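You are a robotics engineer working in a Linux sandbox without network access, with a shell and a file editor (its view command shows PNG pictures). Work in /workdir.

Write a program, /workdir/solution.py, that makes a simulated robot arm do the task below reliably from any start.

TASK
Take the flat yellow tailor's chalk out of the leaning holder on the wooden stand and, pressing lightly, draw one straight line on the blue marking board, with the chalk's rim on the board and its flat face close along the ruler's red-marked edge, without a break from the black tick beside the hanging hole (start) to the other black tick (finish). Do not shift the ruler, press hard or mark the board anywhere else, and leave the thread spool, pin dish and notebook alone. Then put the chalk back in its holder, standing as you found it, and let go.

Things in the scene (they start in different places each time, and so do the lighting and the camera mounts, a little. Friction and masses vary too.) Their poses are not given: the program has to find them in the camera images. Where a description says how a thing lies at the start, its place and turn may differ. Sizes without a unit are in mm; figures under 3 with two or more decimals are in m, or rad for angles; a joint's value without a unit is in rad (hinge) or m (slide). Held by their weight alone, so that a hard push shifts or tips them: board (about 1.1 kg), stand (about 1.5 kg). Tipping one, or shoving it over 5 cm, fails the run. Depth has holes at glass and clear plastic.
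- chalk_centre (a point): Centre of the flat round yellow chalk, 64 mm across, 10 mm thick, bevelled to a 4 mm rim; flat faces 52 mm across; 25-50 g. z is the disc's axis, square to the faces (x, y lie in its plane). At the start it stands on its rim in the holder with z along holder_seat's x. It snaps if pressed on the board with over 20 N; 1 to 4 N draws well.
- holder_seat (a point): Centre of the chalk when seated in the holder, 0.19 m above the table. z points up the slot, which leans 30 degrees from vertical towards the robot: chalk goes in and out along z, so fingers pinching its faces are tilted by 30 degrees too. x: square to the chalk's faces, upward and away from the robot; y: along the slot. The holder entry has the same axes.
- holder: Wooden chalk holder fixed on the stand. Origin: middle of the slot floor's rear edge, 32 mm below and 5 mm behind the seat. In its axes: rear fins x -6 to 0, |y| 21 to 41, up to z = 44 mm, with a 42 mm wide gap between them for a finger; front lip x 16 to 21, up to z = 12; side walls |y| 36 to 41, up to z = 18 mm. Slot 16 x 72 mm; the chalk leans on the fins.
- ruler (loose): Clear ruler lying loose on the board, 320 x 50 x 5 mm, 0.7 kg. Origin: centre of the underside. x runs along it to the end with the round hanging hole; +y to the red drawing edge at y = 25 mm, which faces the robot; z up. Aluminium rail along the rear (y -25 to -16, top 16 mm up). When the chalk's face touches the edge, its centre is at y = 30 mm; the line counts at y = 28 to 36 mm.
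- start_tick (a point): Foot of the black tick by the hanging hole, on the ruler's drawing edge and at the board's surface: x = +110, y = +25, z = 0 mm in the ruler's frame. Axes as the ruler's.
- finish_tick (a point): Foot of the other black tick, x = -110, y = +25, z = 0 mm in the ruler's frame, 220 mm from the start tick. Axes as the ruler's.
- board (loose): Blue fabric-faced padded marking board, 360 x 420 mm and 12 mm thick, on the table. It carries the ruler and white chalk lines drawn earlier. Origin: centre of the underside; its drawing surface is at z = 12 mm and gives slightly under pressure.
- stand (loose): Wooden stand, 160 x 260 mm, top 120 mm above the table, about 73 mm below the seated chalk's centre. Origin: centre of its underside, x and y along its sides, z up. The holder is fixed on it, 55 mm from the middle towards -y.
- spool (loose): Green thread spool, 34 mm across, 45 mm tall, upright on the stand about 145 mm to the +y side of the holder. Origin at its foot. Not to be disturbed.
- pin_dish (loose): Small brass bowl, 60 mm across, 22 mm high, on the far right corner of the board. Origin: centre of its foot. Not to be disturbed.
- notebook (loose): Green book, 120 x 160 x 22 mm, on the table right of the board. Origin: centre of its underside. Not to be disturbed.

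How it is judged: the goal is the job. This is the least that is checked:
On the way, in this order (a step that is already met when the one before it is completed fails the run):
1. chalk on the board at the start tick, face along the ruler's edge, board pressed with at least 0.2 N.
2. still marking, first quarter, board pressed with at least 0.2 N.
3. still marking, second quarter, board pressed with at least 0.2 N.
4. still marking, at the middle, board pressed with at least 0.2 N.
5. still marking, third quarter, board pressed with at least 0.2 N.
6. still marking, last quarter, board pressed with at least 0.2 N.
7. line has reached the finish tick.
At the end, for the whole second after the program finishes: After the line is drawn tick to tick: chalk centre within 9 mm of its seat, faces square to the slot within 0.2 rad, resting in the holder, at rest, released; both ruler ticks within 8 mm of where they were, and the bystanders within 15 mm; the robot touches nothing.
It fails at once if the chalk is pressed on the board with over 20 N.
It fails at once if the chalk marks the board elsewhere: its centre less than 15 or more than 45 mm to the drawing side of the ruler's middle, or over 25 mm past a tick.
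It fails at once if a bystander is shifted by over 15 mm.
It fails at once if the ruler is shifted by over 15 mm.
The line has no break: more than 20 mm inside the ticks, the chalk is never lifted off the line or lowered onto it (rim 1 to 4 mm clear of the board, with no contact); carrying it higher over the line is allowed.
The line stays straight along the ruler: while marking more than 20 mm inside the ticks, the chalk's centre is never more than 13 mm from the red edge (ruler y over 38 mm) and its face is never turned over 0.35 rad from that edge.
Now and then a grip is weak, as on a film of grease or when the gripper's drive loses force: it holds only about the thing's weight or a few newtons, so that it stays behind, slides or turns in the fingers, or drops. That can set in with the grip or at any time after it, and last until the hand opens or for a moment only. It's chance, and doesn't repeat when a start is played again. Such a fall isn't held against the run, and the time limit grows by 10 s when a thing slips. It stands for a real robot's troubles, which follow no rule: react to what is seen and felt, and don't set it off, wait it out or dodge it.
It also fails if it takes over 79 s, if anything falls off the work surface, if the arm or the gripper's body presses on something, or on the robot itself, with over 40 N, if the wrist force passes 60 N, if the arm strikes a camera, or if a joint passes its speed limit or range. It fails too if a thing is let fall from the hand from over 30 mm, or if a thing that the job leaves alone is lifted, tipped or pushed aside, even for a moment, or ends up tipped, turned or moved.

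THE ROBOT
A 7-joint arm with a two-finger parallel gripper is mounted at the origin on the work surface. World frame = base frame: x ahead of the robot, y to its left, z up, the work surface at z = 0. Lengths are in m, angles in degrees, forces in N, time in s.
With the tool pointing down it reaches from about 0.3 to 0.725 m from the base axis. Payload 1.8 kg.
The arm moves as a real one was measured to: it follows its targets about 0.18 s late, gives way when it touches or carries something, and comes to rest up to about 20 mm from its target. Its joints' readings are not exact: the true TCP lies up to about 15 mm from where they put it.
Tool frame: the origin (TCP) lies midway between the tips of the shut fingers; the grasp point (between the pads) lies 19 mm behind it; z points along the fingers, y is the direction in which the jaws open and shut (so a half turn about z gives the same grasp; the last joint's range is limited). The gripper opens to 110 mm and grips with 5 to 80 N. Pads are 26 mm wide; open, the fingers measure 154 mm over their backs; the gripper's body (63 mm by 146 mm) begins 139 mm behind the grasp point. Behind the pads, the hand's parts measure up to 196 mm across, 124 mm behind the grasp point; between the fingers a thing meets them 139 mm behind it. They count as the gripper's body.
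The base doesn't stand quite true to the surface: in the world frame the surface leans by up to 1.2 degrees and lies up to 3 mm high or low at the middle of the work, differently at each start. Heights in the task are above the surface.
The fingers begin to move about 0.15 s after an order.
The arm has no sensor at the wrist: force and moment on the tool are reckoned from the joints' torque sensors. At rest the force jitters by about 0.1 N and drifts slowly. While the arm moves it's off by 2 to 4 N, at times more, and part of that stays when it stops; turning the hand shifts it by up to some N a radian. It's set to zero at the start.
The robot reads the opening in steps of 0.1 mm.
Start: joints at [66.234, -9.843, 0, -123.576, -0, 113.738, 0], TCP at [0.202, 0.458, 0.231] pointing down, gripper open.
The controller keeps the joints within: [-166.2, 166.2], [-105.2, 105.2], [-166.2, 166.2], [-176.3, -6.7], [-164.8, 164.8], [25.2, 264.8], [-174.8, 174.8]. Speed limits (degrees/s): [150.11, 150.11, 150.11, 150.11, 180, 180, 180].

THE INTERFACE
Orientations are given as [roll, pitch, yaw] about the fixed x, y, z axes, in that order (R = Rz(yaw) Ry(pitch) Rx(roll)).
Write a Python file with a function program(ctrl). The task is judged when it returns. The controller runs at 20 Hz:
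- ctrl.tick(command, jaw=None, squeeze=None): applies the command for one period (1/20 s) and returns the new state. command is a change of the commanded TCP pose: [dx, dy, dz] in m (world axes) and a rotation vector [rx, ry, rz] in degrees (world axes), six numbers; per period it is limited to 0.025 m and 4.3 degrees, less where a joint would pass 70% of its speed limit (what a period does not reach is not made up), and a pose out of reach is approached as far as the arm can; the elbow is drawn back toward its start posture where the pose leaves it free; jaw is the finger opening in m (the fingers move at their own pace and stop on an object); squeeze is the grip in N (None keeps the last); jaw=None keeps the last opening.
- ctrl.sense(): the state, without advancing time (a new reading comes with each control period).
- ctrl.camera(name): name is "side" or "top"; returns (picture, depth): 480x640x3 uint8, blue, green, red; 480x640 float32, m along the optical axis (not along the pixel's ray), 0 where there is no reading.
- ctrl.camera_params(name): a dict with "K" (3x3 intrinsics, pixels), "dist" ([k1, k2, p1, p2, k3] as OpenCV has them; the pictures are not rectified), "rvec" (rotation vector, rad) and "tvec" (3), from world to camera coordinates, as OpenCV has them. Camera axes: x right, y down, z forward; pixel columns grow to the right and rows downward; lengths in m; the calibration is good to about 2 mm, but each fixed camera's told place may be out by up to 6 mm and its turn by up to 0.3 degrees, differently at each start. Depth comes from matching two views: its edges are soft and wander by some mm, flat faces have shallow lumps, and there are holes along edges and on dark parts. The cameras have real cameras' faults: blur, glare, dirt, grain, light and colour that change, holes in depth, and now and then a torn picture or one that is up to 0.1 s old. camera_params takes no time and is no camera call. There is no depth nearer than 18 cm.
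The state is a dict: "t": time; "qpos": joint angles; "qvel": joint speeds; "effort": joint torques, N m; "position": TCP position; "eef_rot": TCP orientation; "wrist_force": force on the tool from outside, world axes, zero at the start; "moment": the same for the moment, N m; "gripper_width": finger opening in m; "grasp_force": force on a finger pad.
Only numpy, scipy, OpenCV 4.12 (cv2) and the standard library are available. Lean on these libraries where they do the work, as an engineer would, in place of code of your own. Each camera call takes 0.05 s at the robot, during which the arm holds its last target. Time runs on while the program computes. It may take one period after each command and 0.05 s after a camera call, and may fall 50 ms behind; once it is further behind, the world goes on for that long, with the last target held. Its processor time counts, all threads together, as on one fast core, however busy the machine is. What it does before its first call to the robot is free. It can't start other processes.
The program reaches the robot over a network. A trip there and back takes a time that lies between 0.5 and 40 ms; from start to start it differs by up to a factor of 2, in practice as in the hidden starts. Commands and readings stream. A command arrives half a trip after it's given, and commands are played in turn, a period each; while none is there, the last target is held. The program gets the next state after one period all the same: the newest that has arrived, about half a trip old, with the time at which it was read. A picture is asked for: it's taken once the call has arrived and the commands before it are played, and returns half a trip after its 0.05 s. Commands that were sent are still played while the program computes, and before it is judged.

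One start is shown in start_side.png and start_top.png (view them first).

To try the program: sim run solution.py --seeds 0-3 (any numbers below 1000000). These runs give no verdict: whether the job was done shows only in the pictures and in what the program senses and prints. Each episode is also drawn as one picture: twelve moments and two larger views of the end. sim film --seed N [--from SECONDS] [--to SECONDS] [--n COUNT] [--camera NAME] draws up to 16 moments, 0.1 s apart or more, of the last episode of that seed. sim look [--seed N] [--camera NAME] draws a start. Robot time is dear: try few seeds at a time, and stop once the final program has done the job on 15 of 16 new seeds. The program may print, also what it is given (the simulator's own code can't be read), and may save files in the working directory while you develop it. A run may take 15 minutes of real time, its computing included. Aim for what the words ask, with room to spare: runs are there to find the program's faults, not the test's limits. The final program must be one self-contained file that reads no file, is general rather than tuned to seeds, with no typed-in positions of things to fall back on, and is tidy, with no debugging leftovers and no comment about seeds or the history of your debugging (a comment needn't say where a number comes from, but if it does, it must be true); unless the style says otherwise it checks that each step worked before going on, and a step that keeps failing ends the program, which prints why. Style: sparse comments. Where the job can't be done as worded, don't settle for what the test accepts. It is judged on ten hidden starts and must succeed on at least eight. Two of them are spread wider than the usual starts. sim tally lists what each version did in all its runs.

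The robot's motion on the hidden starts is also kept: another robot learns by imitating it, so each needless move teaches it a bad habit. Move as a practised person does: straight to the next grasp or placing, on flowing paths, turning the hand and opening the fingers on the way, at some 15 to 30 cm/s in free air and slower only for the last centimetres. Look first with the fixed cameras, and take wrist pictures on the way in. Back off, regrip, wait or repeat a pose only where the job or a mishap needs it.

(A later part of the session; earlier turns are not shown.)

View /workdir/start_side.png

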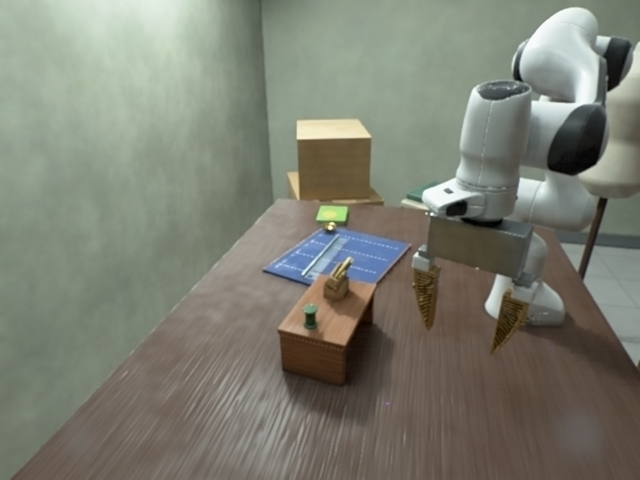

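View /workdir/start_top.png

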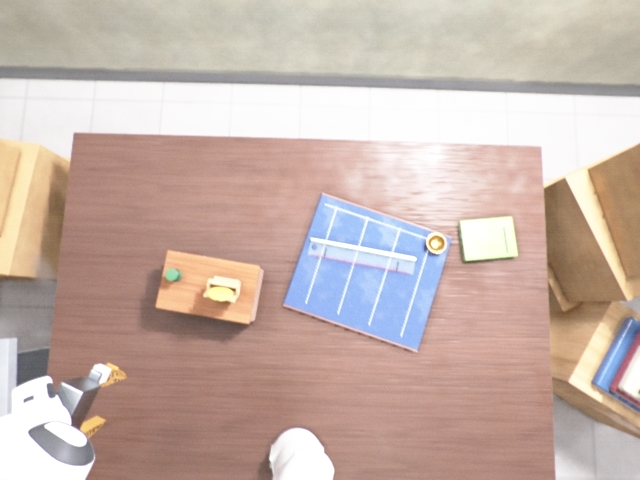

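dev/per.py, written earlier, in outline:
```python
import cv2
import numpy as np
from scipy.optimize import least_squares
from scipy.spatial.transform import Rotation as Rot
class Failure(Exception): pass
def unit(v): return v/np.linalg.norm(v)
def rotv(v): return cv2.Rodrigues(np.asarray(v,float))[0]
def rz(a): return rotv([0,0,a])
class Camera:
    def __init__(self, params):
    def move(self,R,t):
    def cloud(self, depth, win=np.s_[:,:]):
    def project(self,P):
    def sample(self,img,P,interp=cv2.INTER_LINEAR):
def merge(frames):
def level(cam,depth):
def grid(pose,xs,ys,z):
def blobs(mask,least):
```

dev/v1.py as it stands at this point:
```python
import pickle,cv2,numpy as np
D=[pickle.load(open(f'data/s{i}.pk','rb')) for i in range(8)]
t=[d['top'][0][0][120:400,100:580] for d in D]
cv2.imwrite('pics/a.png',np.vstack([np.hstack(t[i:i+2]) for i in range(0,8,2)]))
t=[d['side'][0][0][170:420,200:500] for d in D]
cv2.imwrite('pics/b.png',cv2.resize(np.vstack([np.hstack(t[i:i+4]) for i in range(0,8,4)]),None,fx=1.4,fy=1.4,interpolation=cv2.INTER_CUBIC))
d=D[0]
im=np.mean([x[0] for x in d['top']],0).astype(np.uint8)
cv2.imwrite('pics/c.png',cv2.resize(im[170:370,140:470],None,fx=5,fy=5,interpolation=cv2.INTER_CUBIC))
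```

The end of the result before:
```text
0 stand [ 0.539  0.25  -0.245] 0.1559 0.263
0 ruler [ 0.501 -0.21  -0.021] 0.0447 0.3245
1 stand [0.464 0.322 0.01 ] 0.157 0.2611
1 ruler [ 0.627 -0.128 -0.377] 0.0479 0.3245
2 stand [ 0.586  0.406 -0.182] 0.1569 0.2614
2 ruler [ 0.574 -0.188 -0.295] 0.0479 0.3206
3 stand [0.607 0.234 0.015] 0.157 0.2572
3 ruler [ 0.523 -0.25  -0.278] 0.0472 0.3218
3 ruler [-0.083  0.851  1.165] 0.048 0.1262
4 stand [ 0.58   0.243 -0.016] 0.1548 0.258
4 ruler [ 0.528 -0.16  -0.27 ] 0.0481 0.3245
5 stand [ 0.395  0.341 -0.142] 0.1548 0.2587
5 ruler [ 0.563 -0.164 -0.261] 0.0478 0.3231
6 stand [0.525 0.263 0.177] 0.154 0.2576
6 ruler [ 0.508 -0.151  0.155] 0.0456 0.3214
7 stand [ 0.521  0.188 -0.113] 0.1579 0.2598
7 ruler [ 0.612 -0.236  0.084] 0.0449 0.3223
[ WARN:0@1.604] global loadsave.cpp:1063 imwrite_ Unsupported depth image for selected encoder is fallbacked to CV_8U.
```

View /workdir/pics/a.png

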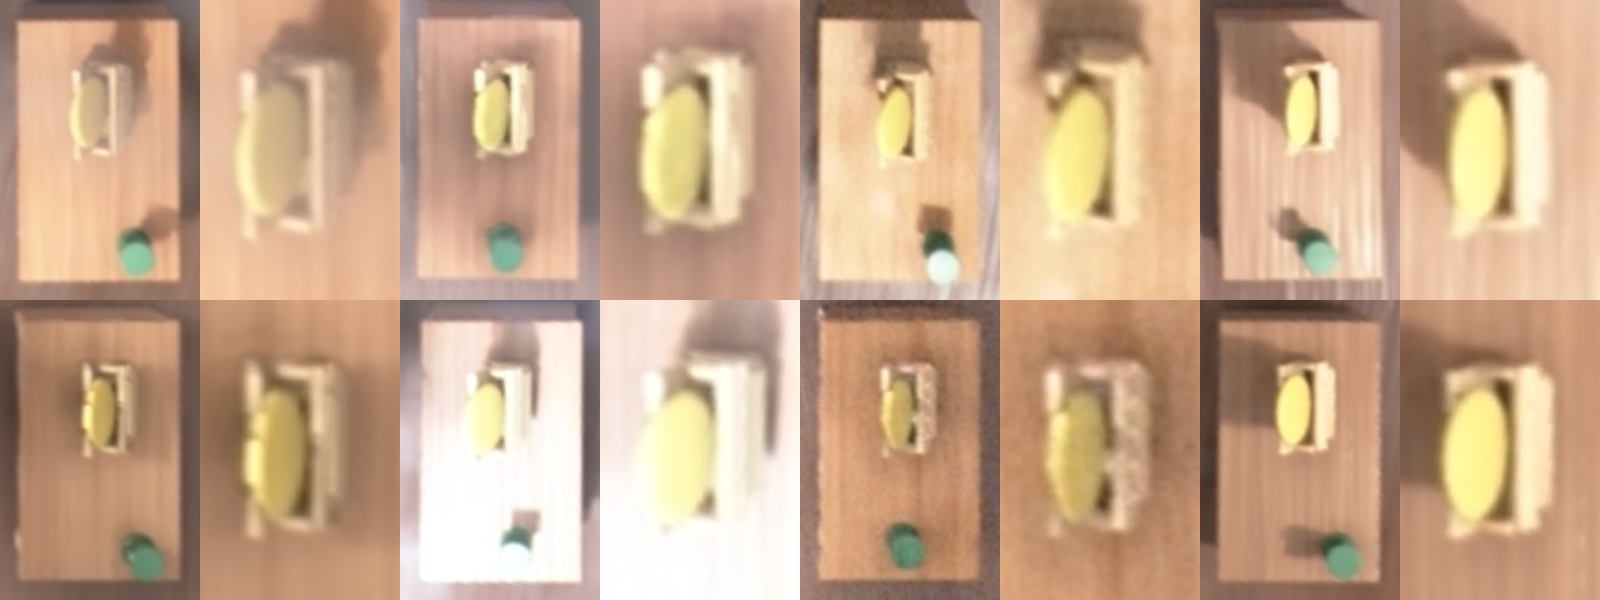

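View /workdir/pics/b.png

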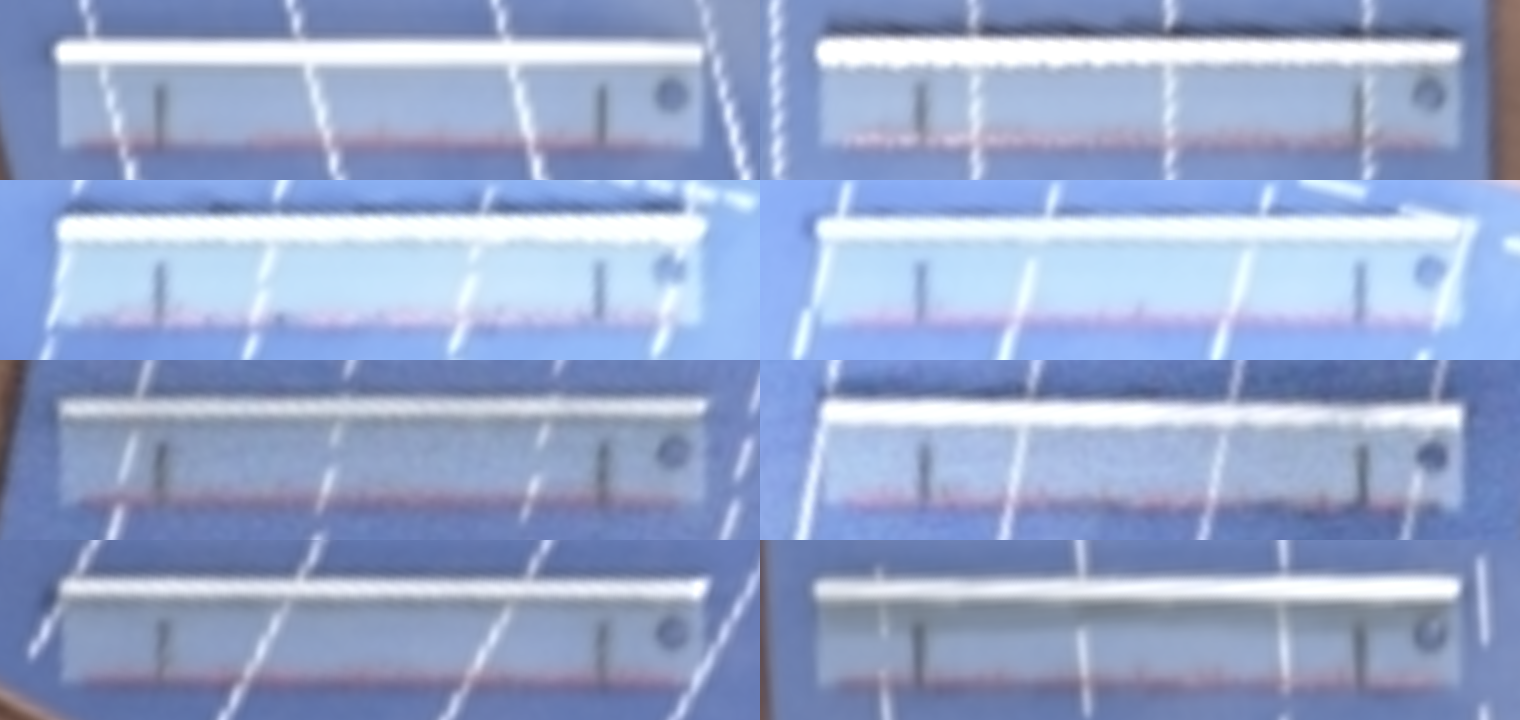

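```bash
cd /workdir; cat dev/per.py > dev/e1.py; cat >> dev/e1.py <<'E'
import pickle,os
def coarse(cam,img,dep):
    P=cam.cloud(dep)
    m=(abs(P[...,2]-.12)<.01)&(dep>0)
    for b in blobs(m,1500):
        pose,w,h=box(P[b][:,:2])
        if abs(w-.16)<.02 and abs(h-.26)<.03: sp=pose
    ray=cam.rays@cam.R;F=cam.C+ray*((.017-cam.C[2])/ray[...,2:])
    m=cv2.morphologyEx((dep==0).astype(np.uint8),cv2.MORPH_CLOSE,np.ones((3,3)));m=cv2.morphologyEx(m,cv2.MORPH_OPEN,np.ones((5,5)))
    for b in blobs(m,500):
        pose,w,h=box(F[b][:,:2])
        if abs(h-.32)<.02: rp=pose
    rp[2]+=np.pi/2
    return sp,rp
def program(ctrl):
    L={'log':[],'shots':[]}
    for c in('top','side'): L[c+'_p']=ctrl.camera_params(c);L[c]=[ctrl.camera(c) for _ in range(4)]
    cam=Camera(L['top_p']);img,dep=merge(L['top']);level(cam,dep);sp,rp=coarse(cam,img,dep)
    s=ctrl.sense();st={'p':np.array([0.202,0.458,0.231]),'R':Rot.from_euler('xyz',[180,0,66.234],degrees=True).as_matrix()}
    def tick(p,R,jaw=None):
        s=ctrl.tick(np.r_[p-st['p'],np.degrees(Rot.from_matrix(R@st['R'].T).as_rotvec())],jaw=jaw);st['p'],st['R']=p,R
        L['log'].append((p,R,s))
    def go(p,R,T,jaw=None,lin=False):
        p0,R0=st['p'],st['R'];w=Rot.from_matrix(R@R0.T).as_rotvec();n=int(T*20)
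        for i in range(1,n+1):
            u=i/n
            if not lin:u=u**3*(10-15*u+6*u*u)
            tick(p0+(p-p0)*u,rotv(w*u)@R0,jaw)
    def shot():
        go(st['p'],st['R'],.8)
        L['shots'].append((ctrl.sense(),{c:[ctrl.camera(c) for _ in range(3)] for c in('top','side')}))
    H=rz(sp[2])@rotv([0,-np.pi/6,0]);seat=np.r_[sp[:2],.193]+rz(sp[2])@[-.008,-.055,0]
    G=np.c_[H[:,1],H[:,0],-H[:,2]]
    go(seat+H[:,2]*.09,G,2,.04);shot()
    go(seat+H[:,2]*.055,G,1,.04);shot()
    go(seat+H[:,2]*.1,G,1,.01);shot()
    Rr=rz(rp[2]);D=np.c_[Rr[:,0],-Rr[:,1],-Rr[:,2]]
    W=lambda x,y,z:np.r_[rp[:2],0]+Rr@[x,y,z]
    go(W(.11,.033,.27),D,1.5)
    go(W(.11,.033,.06),D,1.5);shot()
    D2=rotv(Rr[:,1]*-np.radians(20))@D
    go(W(.11,.033,.06),D2,1.5);shot()
    go(W(0,.033,.06),D2,3,lin=True);shot()
    go(W(-.11,.033,.06),D2,3,lin=True);shot()
    go(W(-.11,.033,.06),D,1.5);shot()
    go(W(-.11,.033,.09),D,2,lin=True);go(W(-.11,.033,.06),D,2,lin=True)
    go(W(.11,.033,.06),D,3,lin=True);shot()
    pickle.dump(L,open('data/e1_%03d.pk'%(sp[0]*1000),'wb'))
E
time sim run dev/e1.py --seeds 0-2; ls data pics
```

```text
seed 0: stopped at 34.19 s: the program stopped with an error, or used up its computing time (34.19 s)
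  peaks (forces smoothed over 0.04 s; joint_speed as a share of its limit): {'wrist_N': 1.89, 'joint_speed': 0.47}
  printed:
    Traceback (most recent call last):
      File "/workdir/dev/e1.py", line 107, in program
        pickle.dump(L,open('data/e1_%03d.pk'%(sp[0]*1000),'wb'))
        ~~~~~~~~~~~^^^^^^^^^^^^^^^^^^^^^^^^^^^^^^^^^^^^^^^^^^^^^
    OSError: [Errno 27] File too large
seed 1: stopped at 34.08 s: the program stopped with an error, or used up its computing time (34.08 s)
  peaks (forces smoothed over 0.04 s; joint_speed as a share of its limit): {'wrist_N': 2.14, 'joint_speed': 0.54}
  printed:
    Traceback (most recent call last):
      File "/workdir/dev/e1.py", line 107, in program
        pickle.dump(L,open('data/e1_%03d.pk'%(sp[0]*1000),'wb'))
        ~~~~~~~~~~~^^^^^^^^^^^^^^^^^^^^^^^^^^^^^^^^^^^^^^^^^^^^^
    OSError: [Errno 27] File too large
seed 2: stopped at 34.23 s: the program stopped with an error, or used up its computing time (34.23 s)
  peaks (forces smoothed over 0.04 s; joint_speed as a share of its limit): {'wrist_N': 2.6, 'joint_speed': 0.44}
  printed:
    Traceback (most recent call last):
      File "/workdir/dev/e1.py", line 107, in program
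        pickle.dump(L,open('data/e1_%03d.pk'%(sp[0]*1000),'wb'))
        ~~~~~~~~~~~^^^^^^^^^^^^^^^^^^^^^^^^^^^^^^^^^^^^^^^^^^^^^
    OSError: [Errno 27] File too large
seed 0 drawn, picture: /workdir/pics/film_11_0.png
seed 1 drawn, picture: /workdir/pics/film_11_1.png
seed 2 drawn, picture: /workdir/pics/film_11_2.png
3 run
data:
e1_463.pk
e1_539.pk
e1_585.pk
s0.pk
s1.pk
s2.pk
s3.pk
s4.pk
s5.pk
s6.pk
s7.pk

pics:
a.png
b.png
c.png
film_11_0.png
film_11_1.png
film_11_2.png

real	1m16.491s
user	0m0.029s
sys	0m0.004s
```

```bash
cd /workdir; ls -la data | head -8; rm data/e1_*; cat > dev/io_.py <<'E'
import pickle,os,numpy as np
def save(L,name):
    b=pickle.dumps(L);os.makedirs('data/'+name,exist_ok=True)
    for f in os.listdir('data/'+name): os.remove('data/'+name+'/'+f)
    for i in range(0,len(b),20000000): open('data/%s/%03d'%(name,i//20000000),'wb').write(b[i:i+20000000])
def load(name):
    return pickle.loads(b''.join(open('data/%s/%s'%(name,f),'rb').read() for f in sorted(os.listdir('data/'+name))))
E
sed -i "s#    pickle.dump(L,open.*#    save(L,'e1_%03d'%(sp[0]*1000))#" dev/e1.py; cat dev/io_.py >> dev/e1.py; sim run dev/e1.py --seeds 0-2; du -sh data/e1*; df -h .
```

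View /workdir/pics/film_11_0.png

```text
total 398248
drwxr-xr-x 2 agent agent     4096 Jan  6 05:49 .
drwxr-xr-x 5 agent agent     4096 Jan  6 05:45 ..
-rw-r--r-- 1 agent agent 67108864 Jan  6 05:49 e1_463.pk
-rw-r--r-- 1 agent agent 67108864 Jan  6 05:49 e1_539.pk
-rw-r--r-- 1 agent agent 67108864 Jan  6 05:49 e1_585.pk
-rw-r--r-- 1 agent agent 25807397 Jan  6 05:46 s0.pk
-rw-r--r-- 1 agent agent 25807397 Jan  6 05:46 s1.pk
seed 0: ran (35.84 s, 0.35 s of it while the program computed)
  peaks (forces smoothed over 0.04 s; joint_speed as a share of its limit): {'wrist_N': 1.89, 'joint_speed': 0.47}
seed 1: ran (35.58 s, 0.19 s of it while the program computed)
  peaks (forces smoothed over 0.04 s; joint_speed as a share of its limit): {'wrist_N': 2.14, 'joint_speed': 0.54}
seed 2: ran (35.67 s, 0.14 s of it while the program computed)
  peaks (forces smoothed over 0.04 s; joint_speed as a share of its limit): {'wrist_N': 2.6, 'joint_speed': 0.44}
seed 0 drawn, picture: /workdir/pics/film_14_0.png
seed 1 drawn, picture: /workdir/pics/film_14_1.png
seed 2 drawn, picture: /workdir/pics/film_14_2.png
3 run
128M	data/e1_463
128M	data/e1_539
128M	data/e1_585
Filesystem      Size  Used Avail Use% Mounted on
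/dev/vda        252G  2.7G   79G   4% /
```

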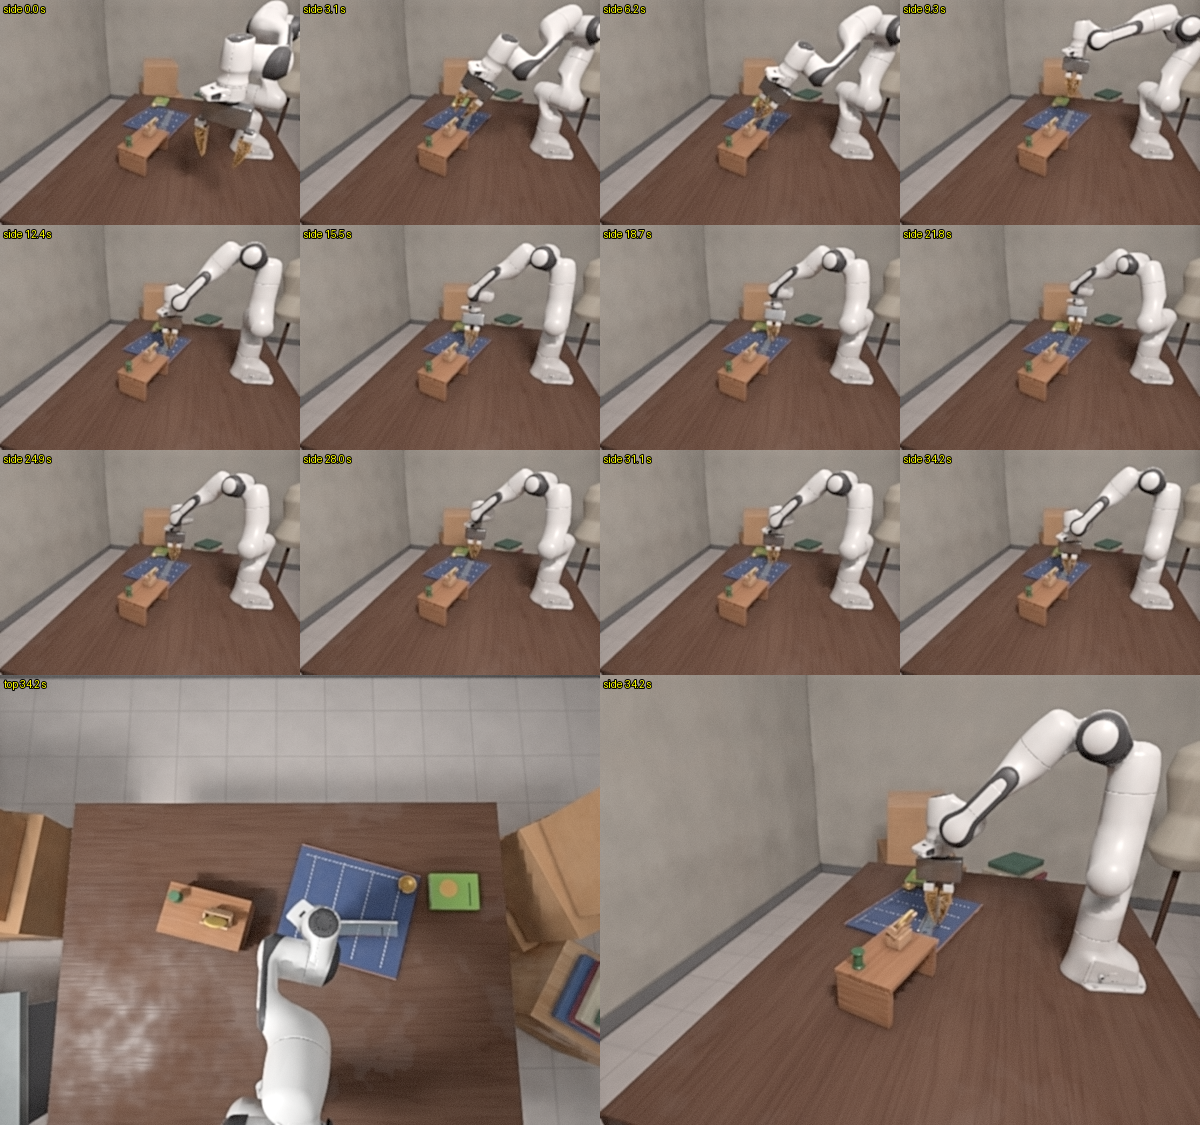

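```bash
cd /workdir; cat > dev/plot.py <<'E'
import cv2,numpy as np
def plot(t,panels,name,W=1600,H=230):
    out=[]
    for title,Y in panels:
        Y=np.array(Y,float).reshape(len(t),-1);im=np.full((H,W,3),255,np.uint8)
        lo,hi=np.nanmin(Y),np.nanmax(Y);hi+=1e-9
        X=50+(np.array(t)-t[0])/(t[-1]-t[0])*(W-60);f=lambda y:H-15-(y-lo)/(hi-lo)*(H-30)
        st=10**np.floor(np.log10((hi-lo)/2));st*=1 if (hi-lo)/st<10 else 2
        for y in np.arange(np.ceil(lo/st)*st,hi,st):
            cv2.line(im,(50,int(f(y))),(W,int(f(y))),(215,)*3 if abs(y)>1e-9 else (120,)*3);cv2.putText(im,'%.3g'%y,(2,int(f(y))+4),0,.4,0)
        for s in range(int(t[0])+1,int(t[-1])+1):
            x=int(np.interp(s,t,X));cv2.line(im,(x,0),(x,H),(230,)*3);cv2.putText(im,str(s),(x,H-2),0,.35,0)
        for k in range(Y.shape[1]):
            ok=~np.isnan(Y[:,k])
            cv2.polylines(im,[np.c_[X,f(Y[:,k])][ok].astype(np.int32)],False,[(0,0,220),(0,150,0),(220,0,0),(0,160,220),(200,0,200),(160,160,0),(0,0,0)][k%7],1,cv2.LINE_AA)
        cv2.putText(im,title,(60,14),0,.5,0);out.append(im)
    cv2.imwrite(name,np.vstack(out))
E
cat > dev/v4.py <<'E'
import sys;sys.path.insert(0,'dev')
from per import *;from io_ import *;from plot import *
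rows=[]
for n in('539','463','585'):
    L=load('e1_'+n);g=L['log'];t=[x[2]['t'] for x in g];S=lambda k:np.array([x[2][k] for x in g])
    pc=np.array([x[0] for x in g])
    er=np.array([Rot.from_matrix(Rot.from_euler('xyz',x[2]['eef_rot'],degrees=True).as_matrix()@x[1].T).as_rotvec() for x in g])
    plot(t,[('pos',pc),('err mm',np.clip((S('position')-pc)*1000,-20,20)),('rot err',np.clip(np.degrees(er),-3,3)),('F',S('wrist_force')),('M',S('moment')),('qvel',np.clip(S('qvel'),-8,8))],f'pics/p{n}.png')
    if n=='585':continue
    for c in('top','side'):
        cam=Camera(L[c+'_p']);r=[]
        for s,f in L['shots'][1:8]:
            u,v=cam.project(s['position']).astype(int)
            r.append(cv2.resize(merge(f[c])[0][v-55:v+25,u-40:u+40],None,fx=3.4,fy=3.4,interpolation=cv2.INTER_CUBIC))
        rows.append(np.hstack(r))
cv2.imwrite('pics/a.png',np.vstack(rows).clip(0,255).astype(np.uint8))
E
python3 dev/v4.py
```

View /workdir/pics/a.png

View /workdir/pics/p539.png

View /workdir/pics/p463.png

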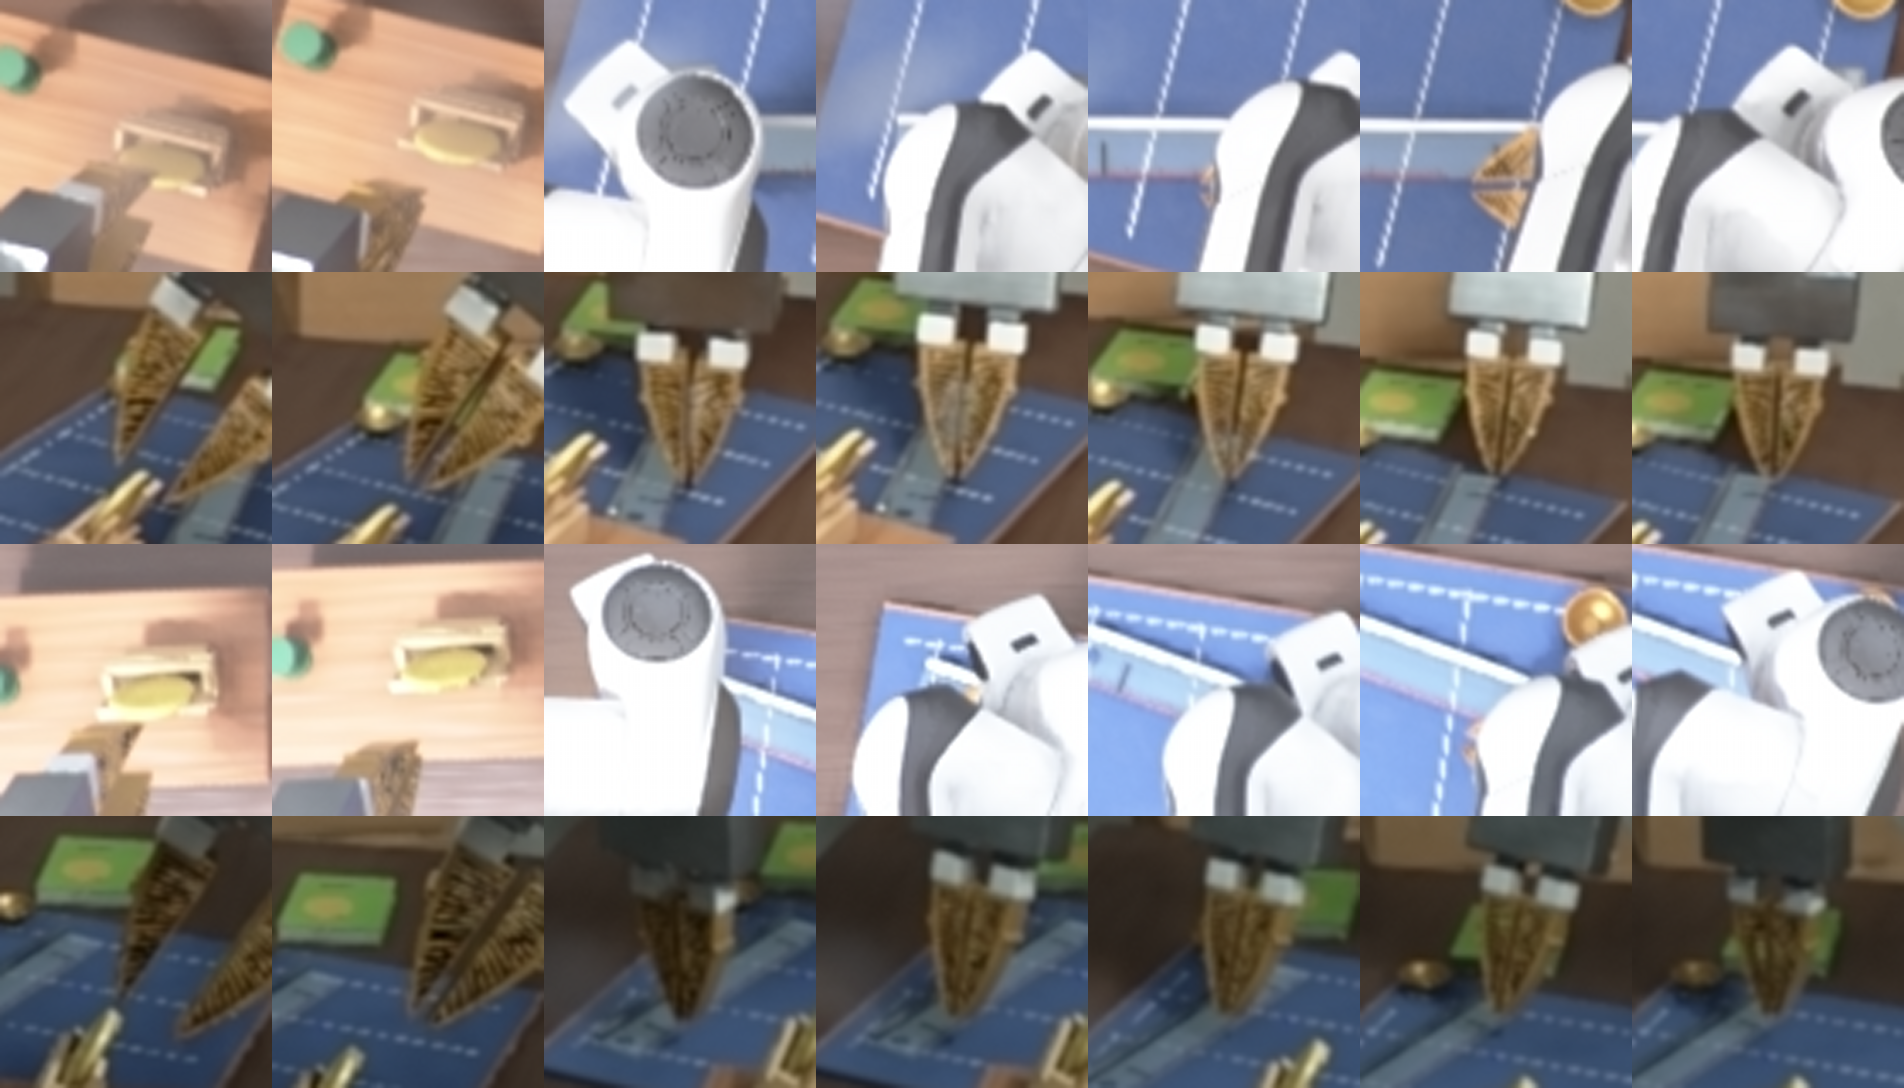

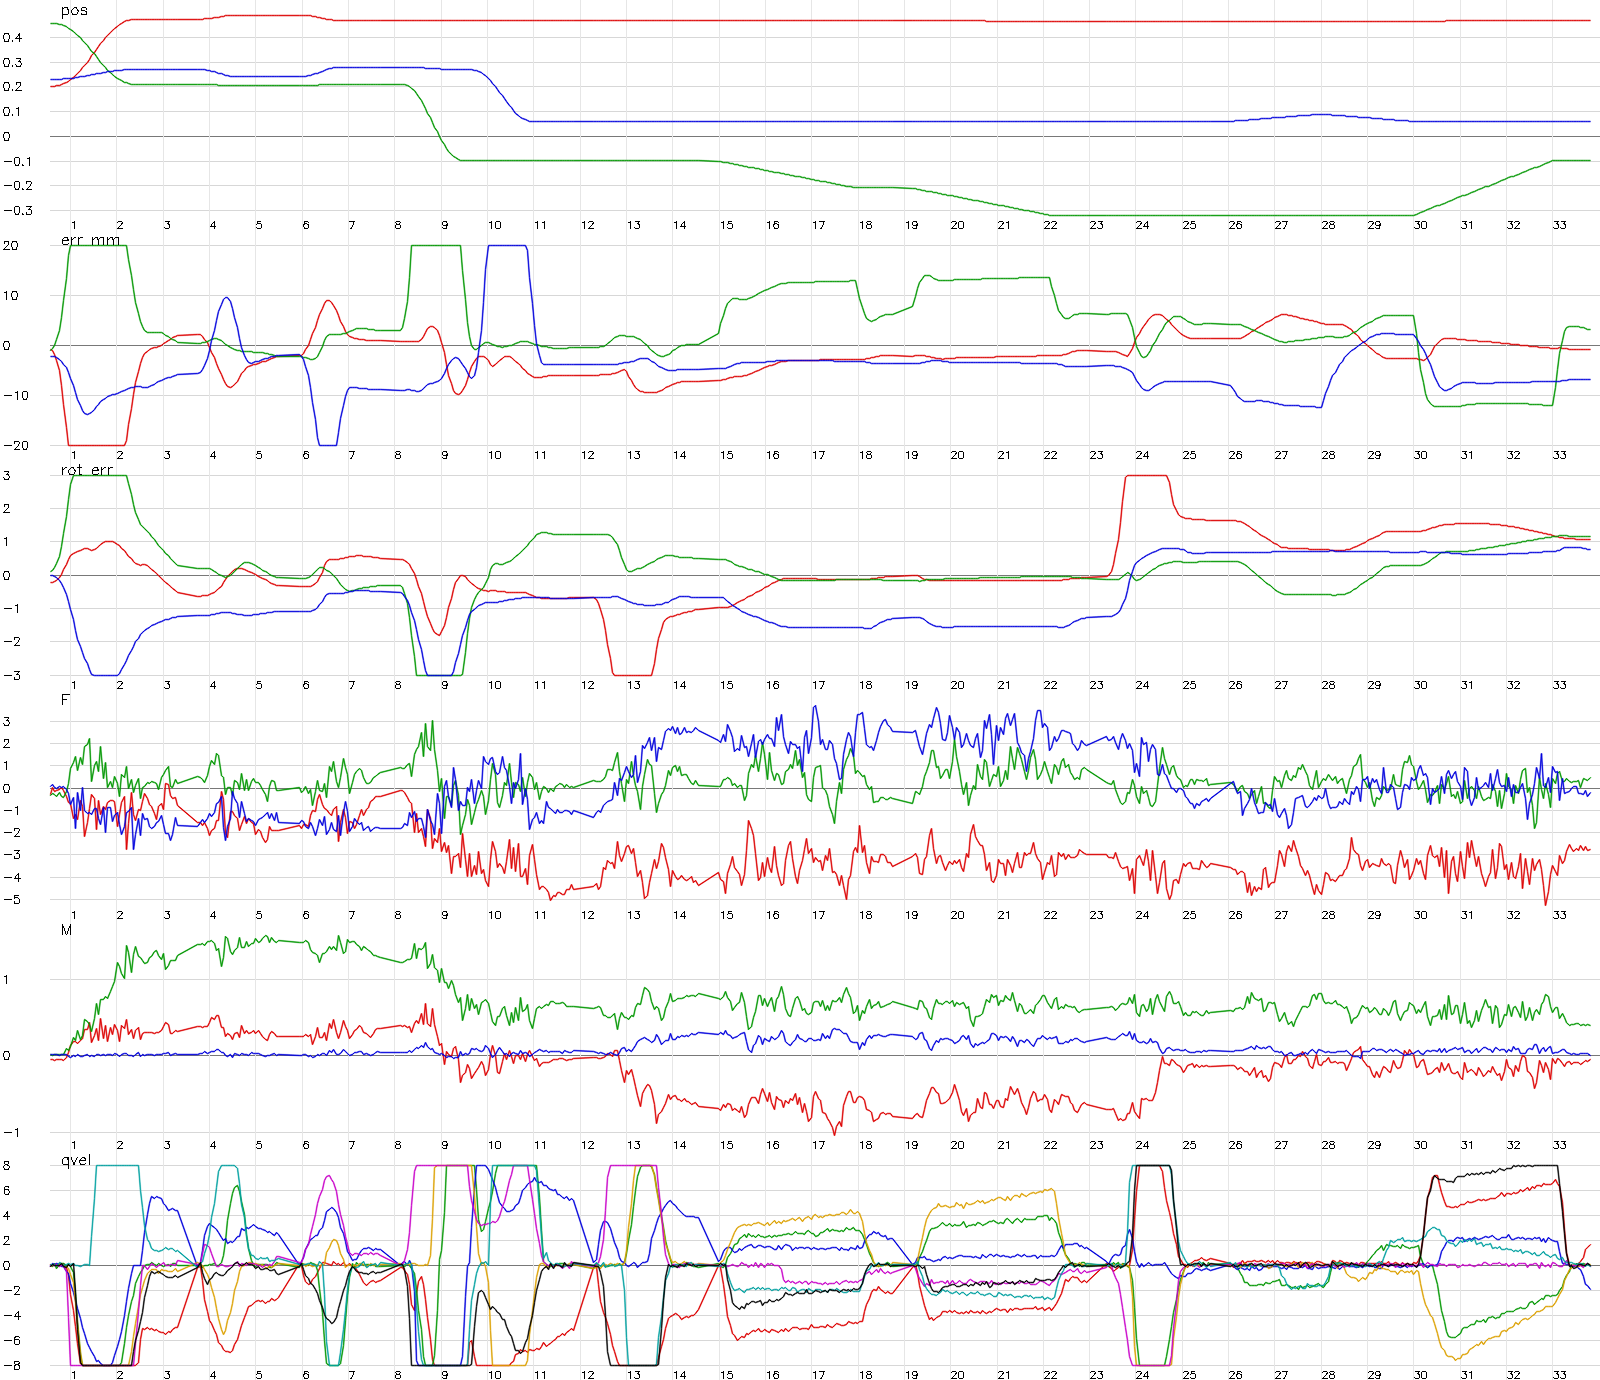

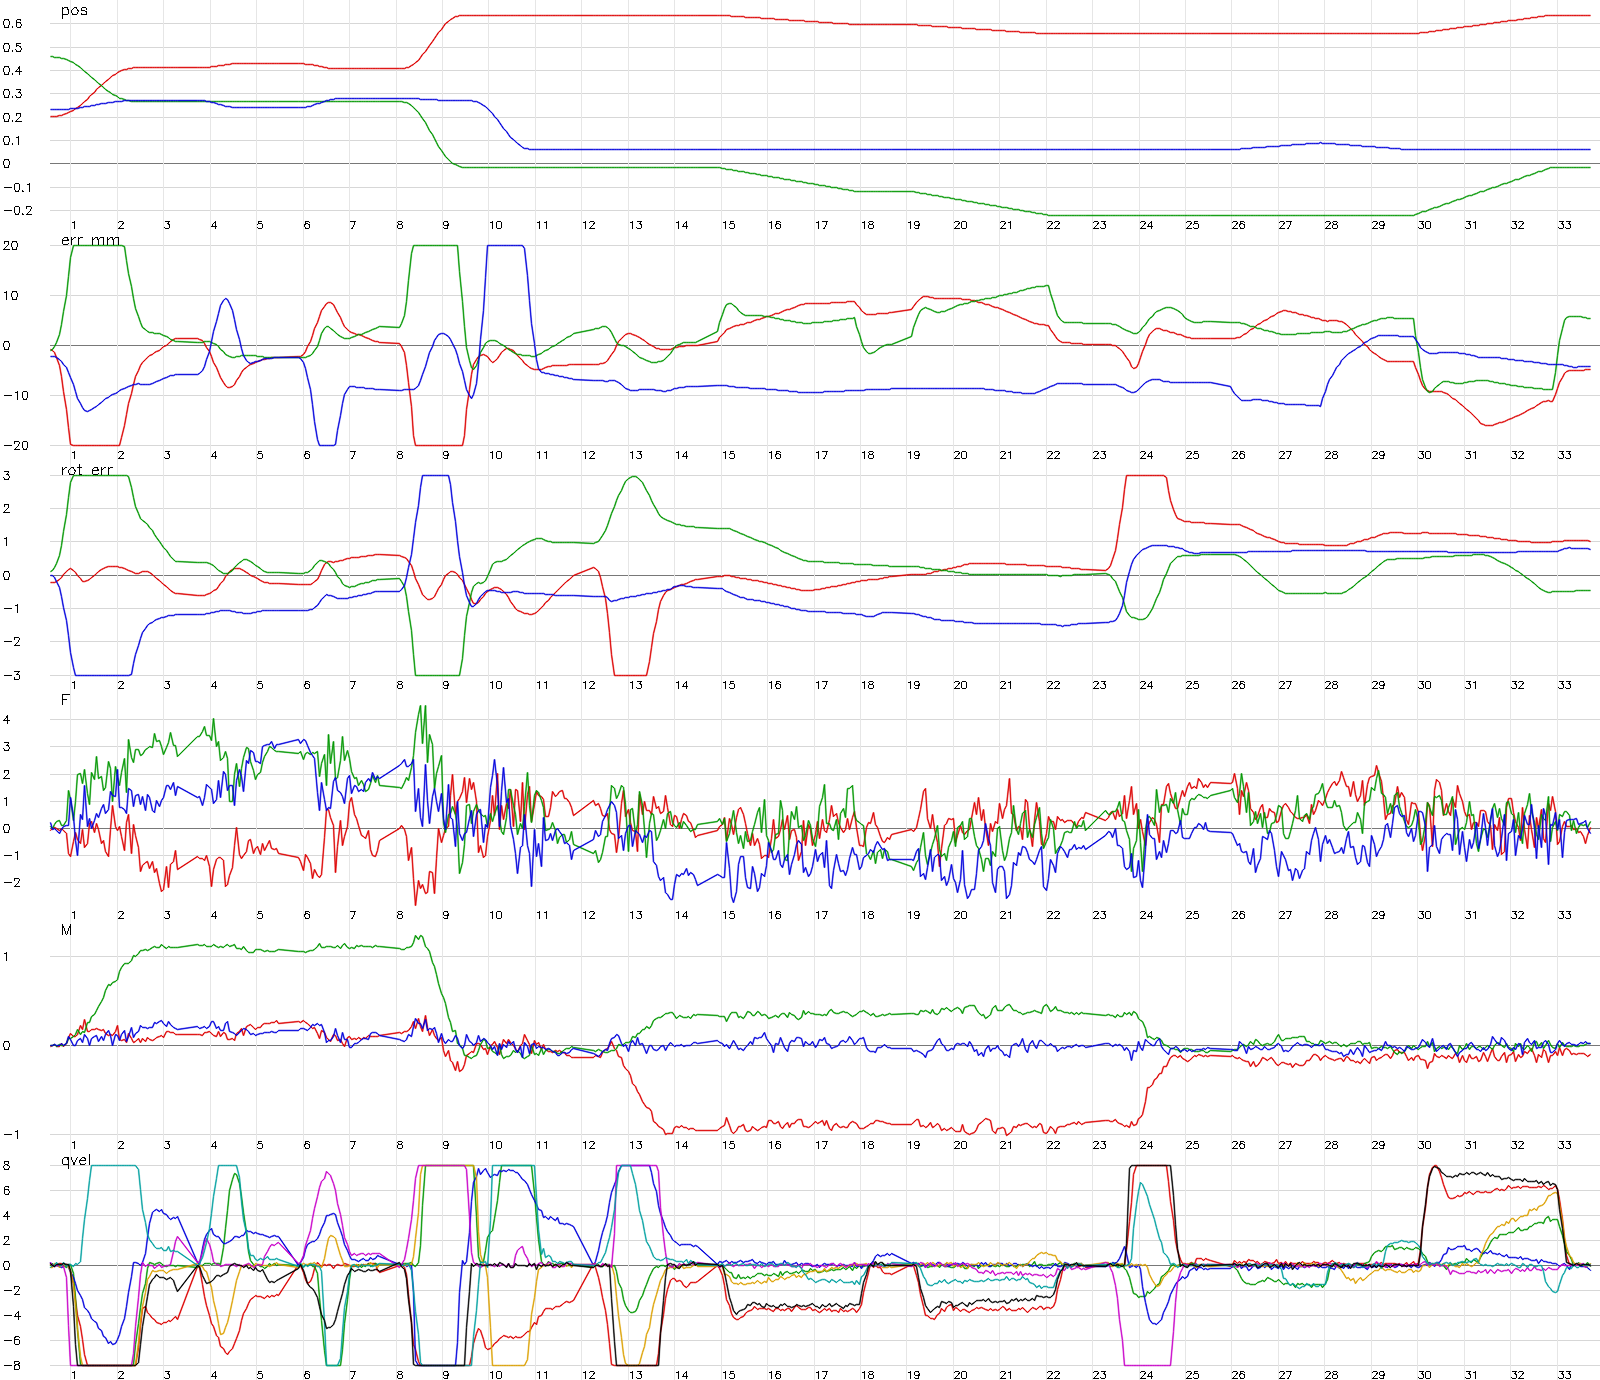

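```bash
cd /workdir; cat > dev/v5.py <<'E'
import sys;sys.path.insert(0,'dev')
from per import *;from io_ import *
rows=[]
for n,ks in(('539',(-1,1,3,7)),('463',(-1,1,4,7))):
  L=load('e1_'+n);cam=Camera(L['side_p']);r=[];r2=[]
  for k in ks:
    if k<0: s=L['log'][0][2];f=L
    else: s,f=L['shots'][k]
    img,dep=merge(f['side']);R=Rot.from_euler('xyz',s['eef_rot'],degrees=True).as_matrix();p=s['position']
    print(s['gripper_width'],R.T@(cam.C-p))
    Y,Z=np.meshgrid(np.arange(-.11,.11,.0005),np.arange(-.24,.02,.0005))
    G=np.dstack([Y*0+.013,Y,Z])@R.T+p
    a=cam.sample(img,G,cv2.INTER_CUBIC);a=255*(a/np.percentile(a,99)).clip(0,1)**.8
    Q=(cam.cloud(dep)-p)@R;Q[dep==0]=-9
    x=cam.sample(Q.astype(np.float32),G,cv2.INTER_NEAREST)[...,0]
    v=cv2.applyColorMap(((x+.04)/.09*255).clip(0,255).astype(np.uint8),cv2.COLORMAP_JET);v[x<-5]=0
    r.append(a.astype(np.uint8));r2.append(v)
  rows+=[np.hstack(r),np.hstack(r2)]
cv2.imwrite('pics/a.png',np.vstack(rows[:2]));cv2.imwrite('pics/b.png',np.vstack(rows[2:]))
E
python3 dev/v5.py
```

View /workdir/pics/a.png

View /workdir/pics/b.png

```text
0.110515 [ 0.59303659 -0.16745125 -0.45519932]
0.04002 [ 0.78078015 -0.13935981 -0.597641  ]
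0.010005 [ 1.15402926 -0.22894087 -0.63498683]
0.010005 [ 1.39914134 -0.19735692 -0.58750812]
0.110515 [ 0.61798608 -0.16681745 -0.45795521]
0.04002 [ 0.8240686   0.10793818 -0.45671576]
0.010005 [ 1.05103971 -0.74179544 -0.28347833]
0.010005 [ 1.13997088 -0.72011879 -0.59329717]
```

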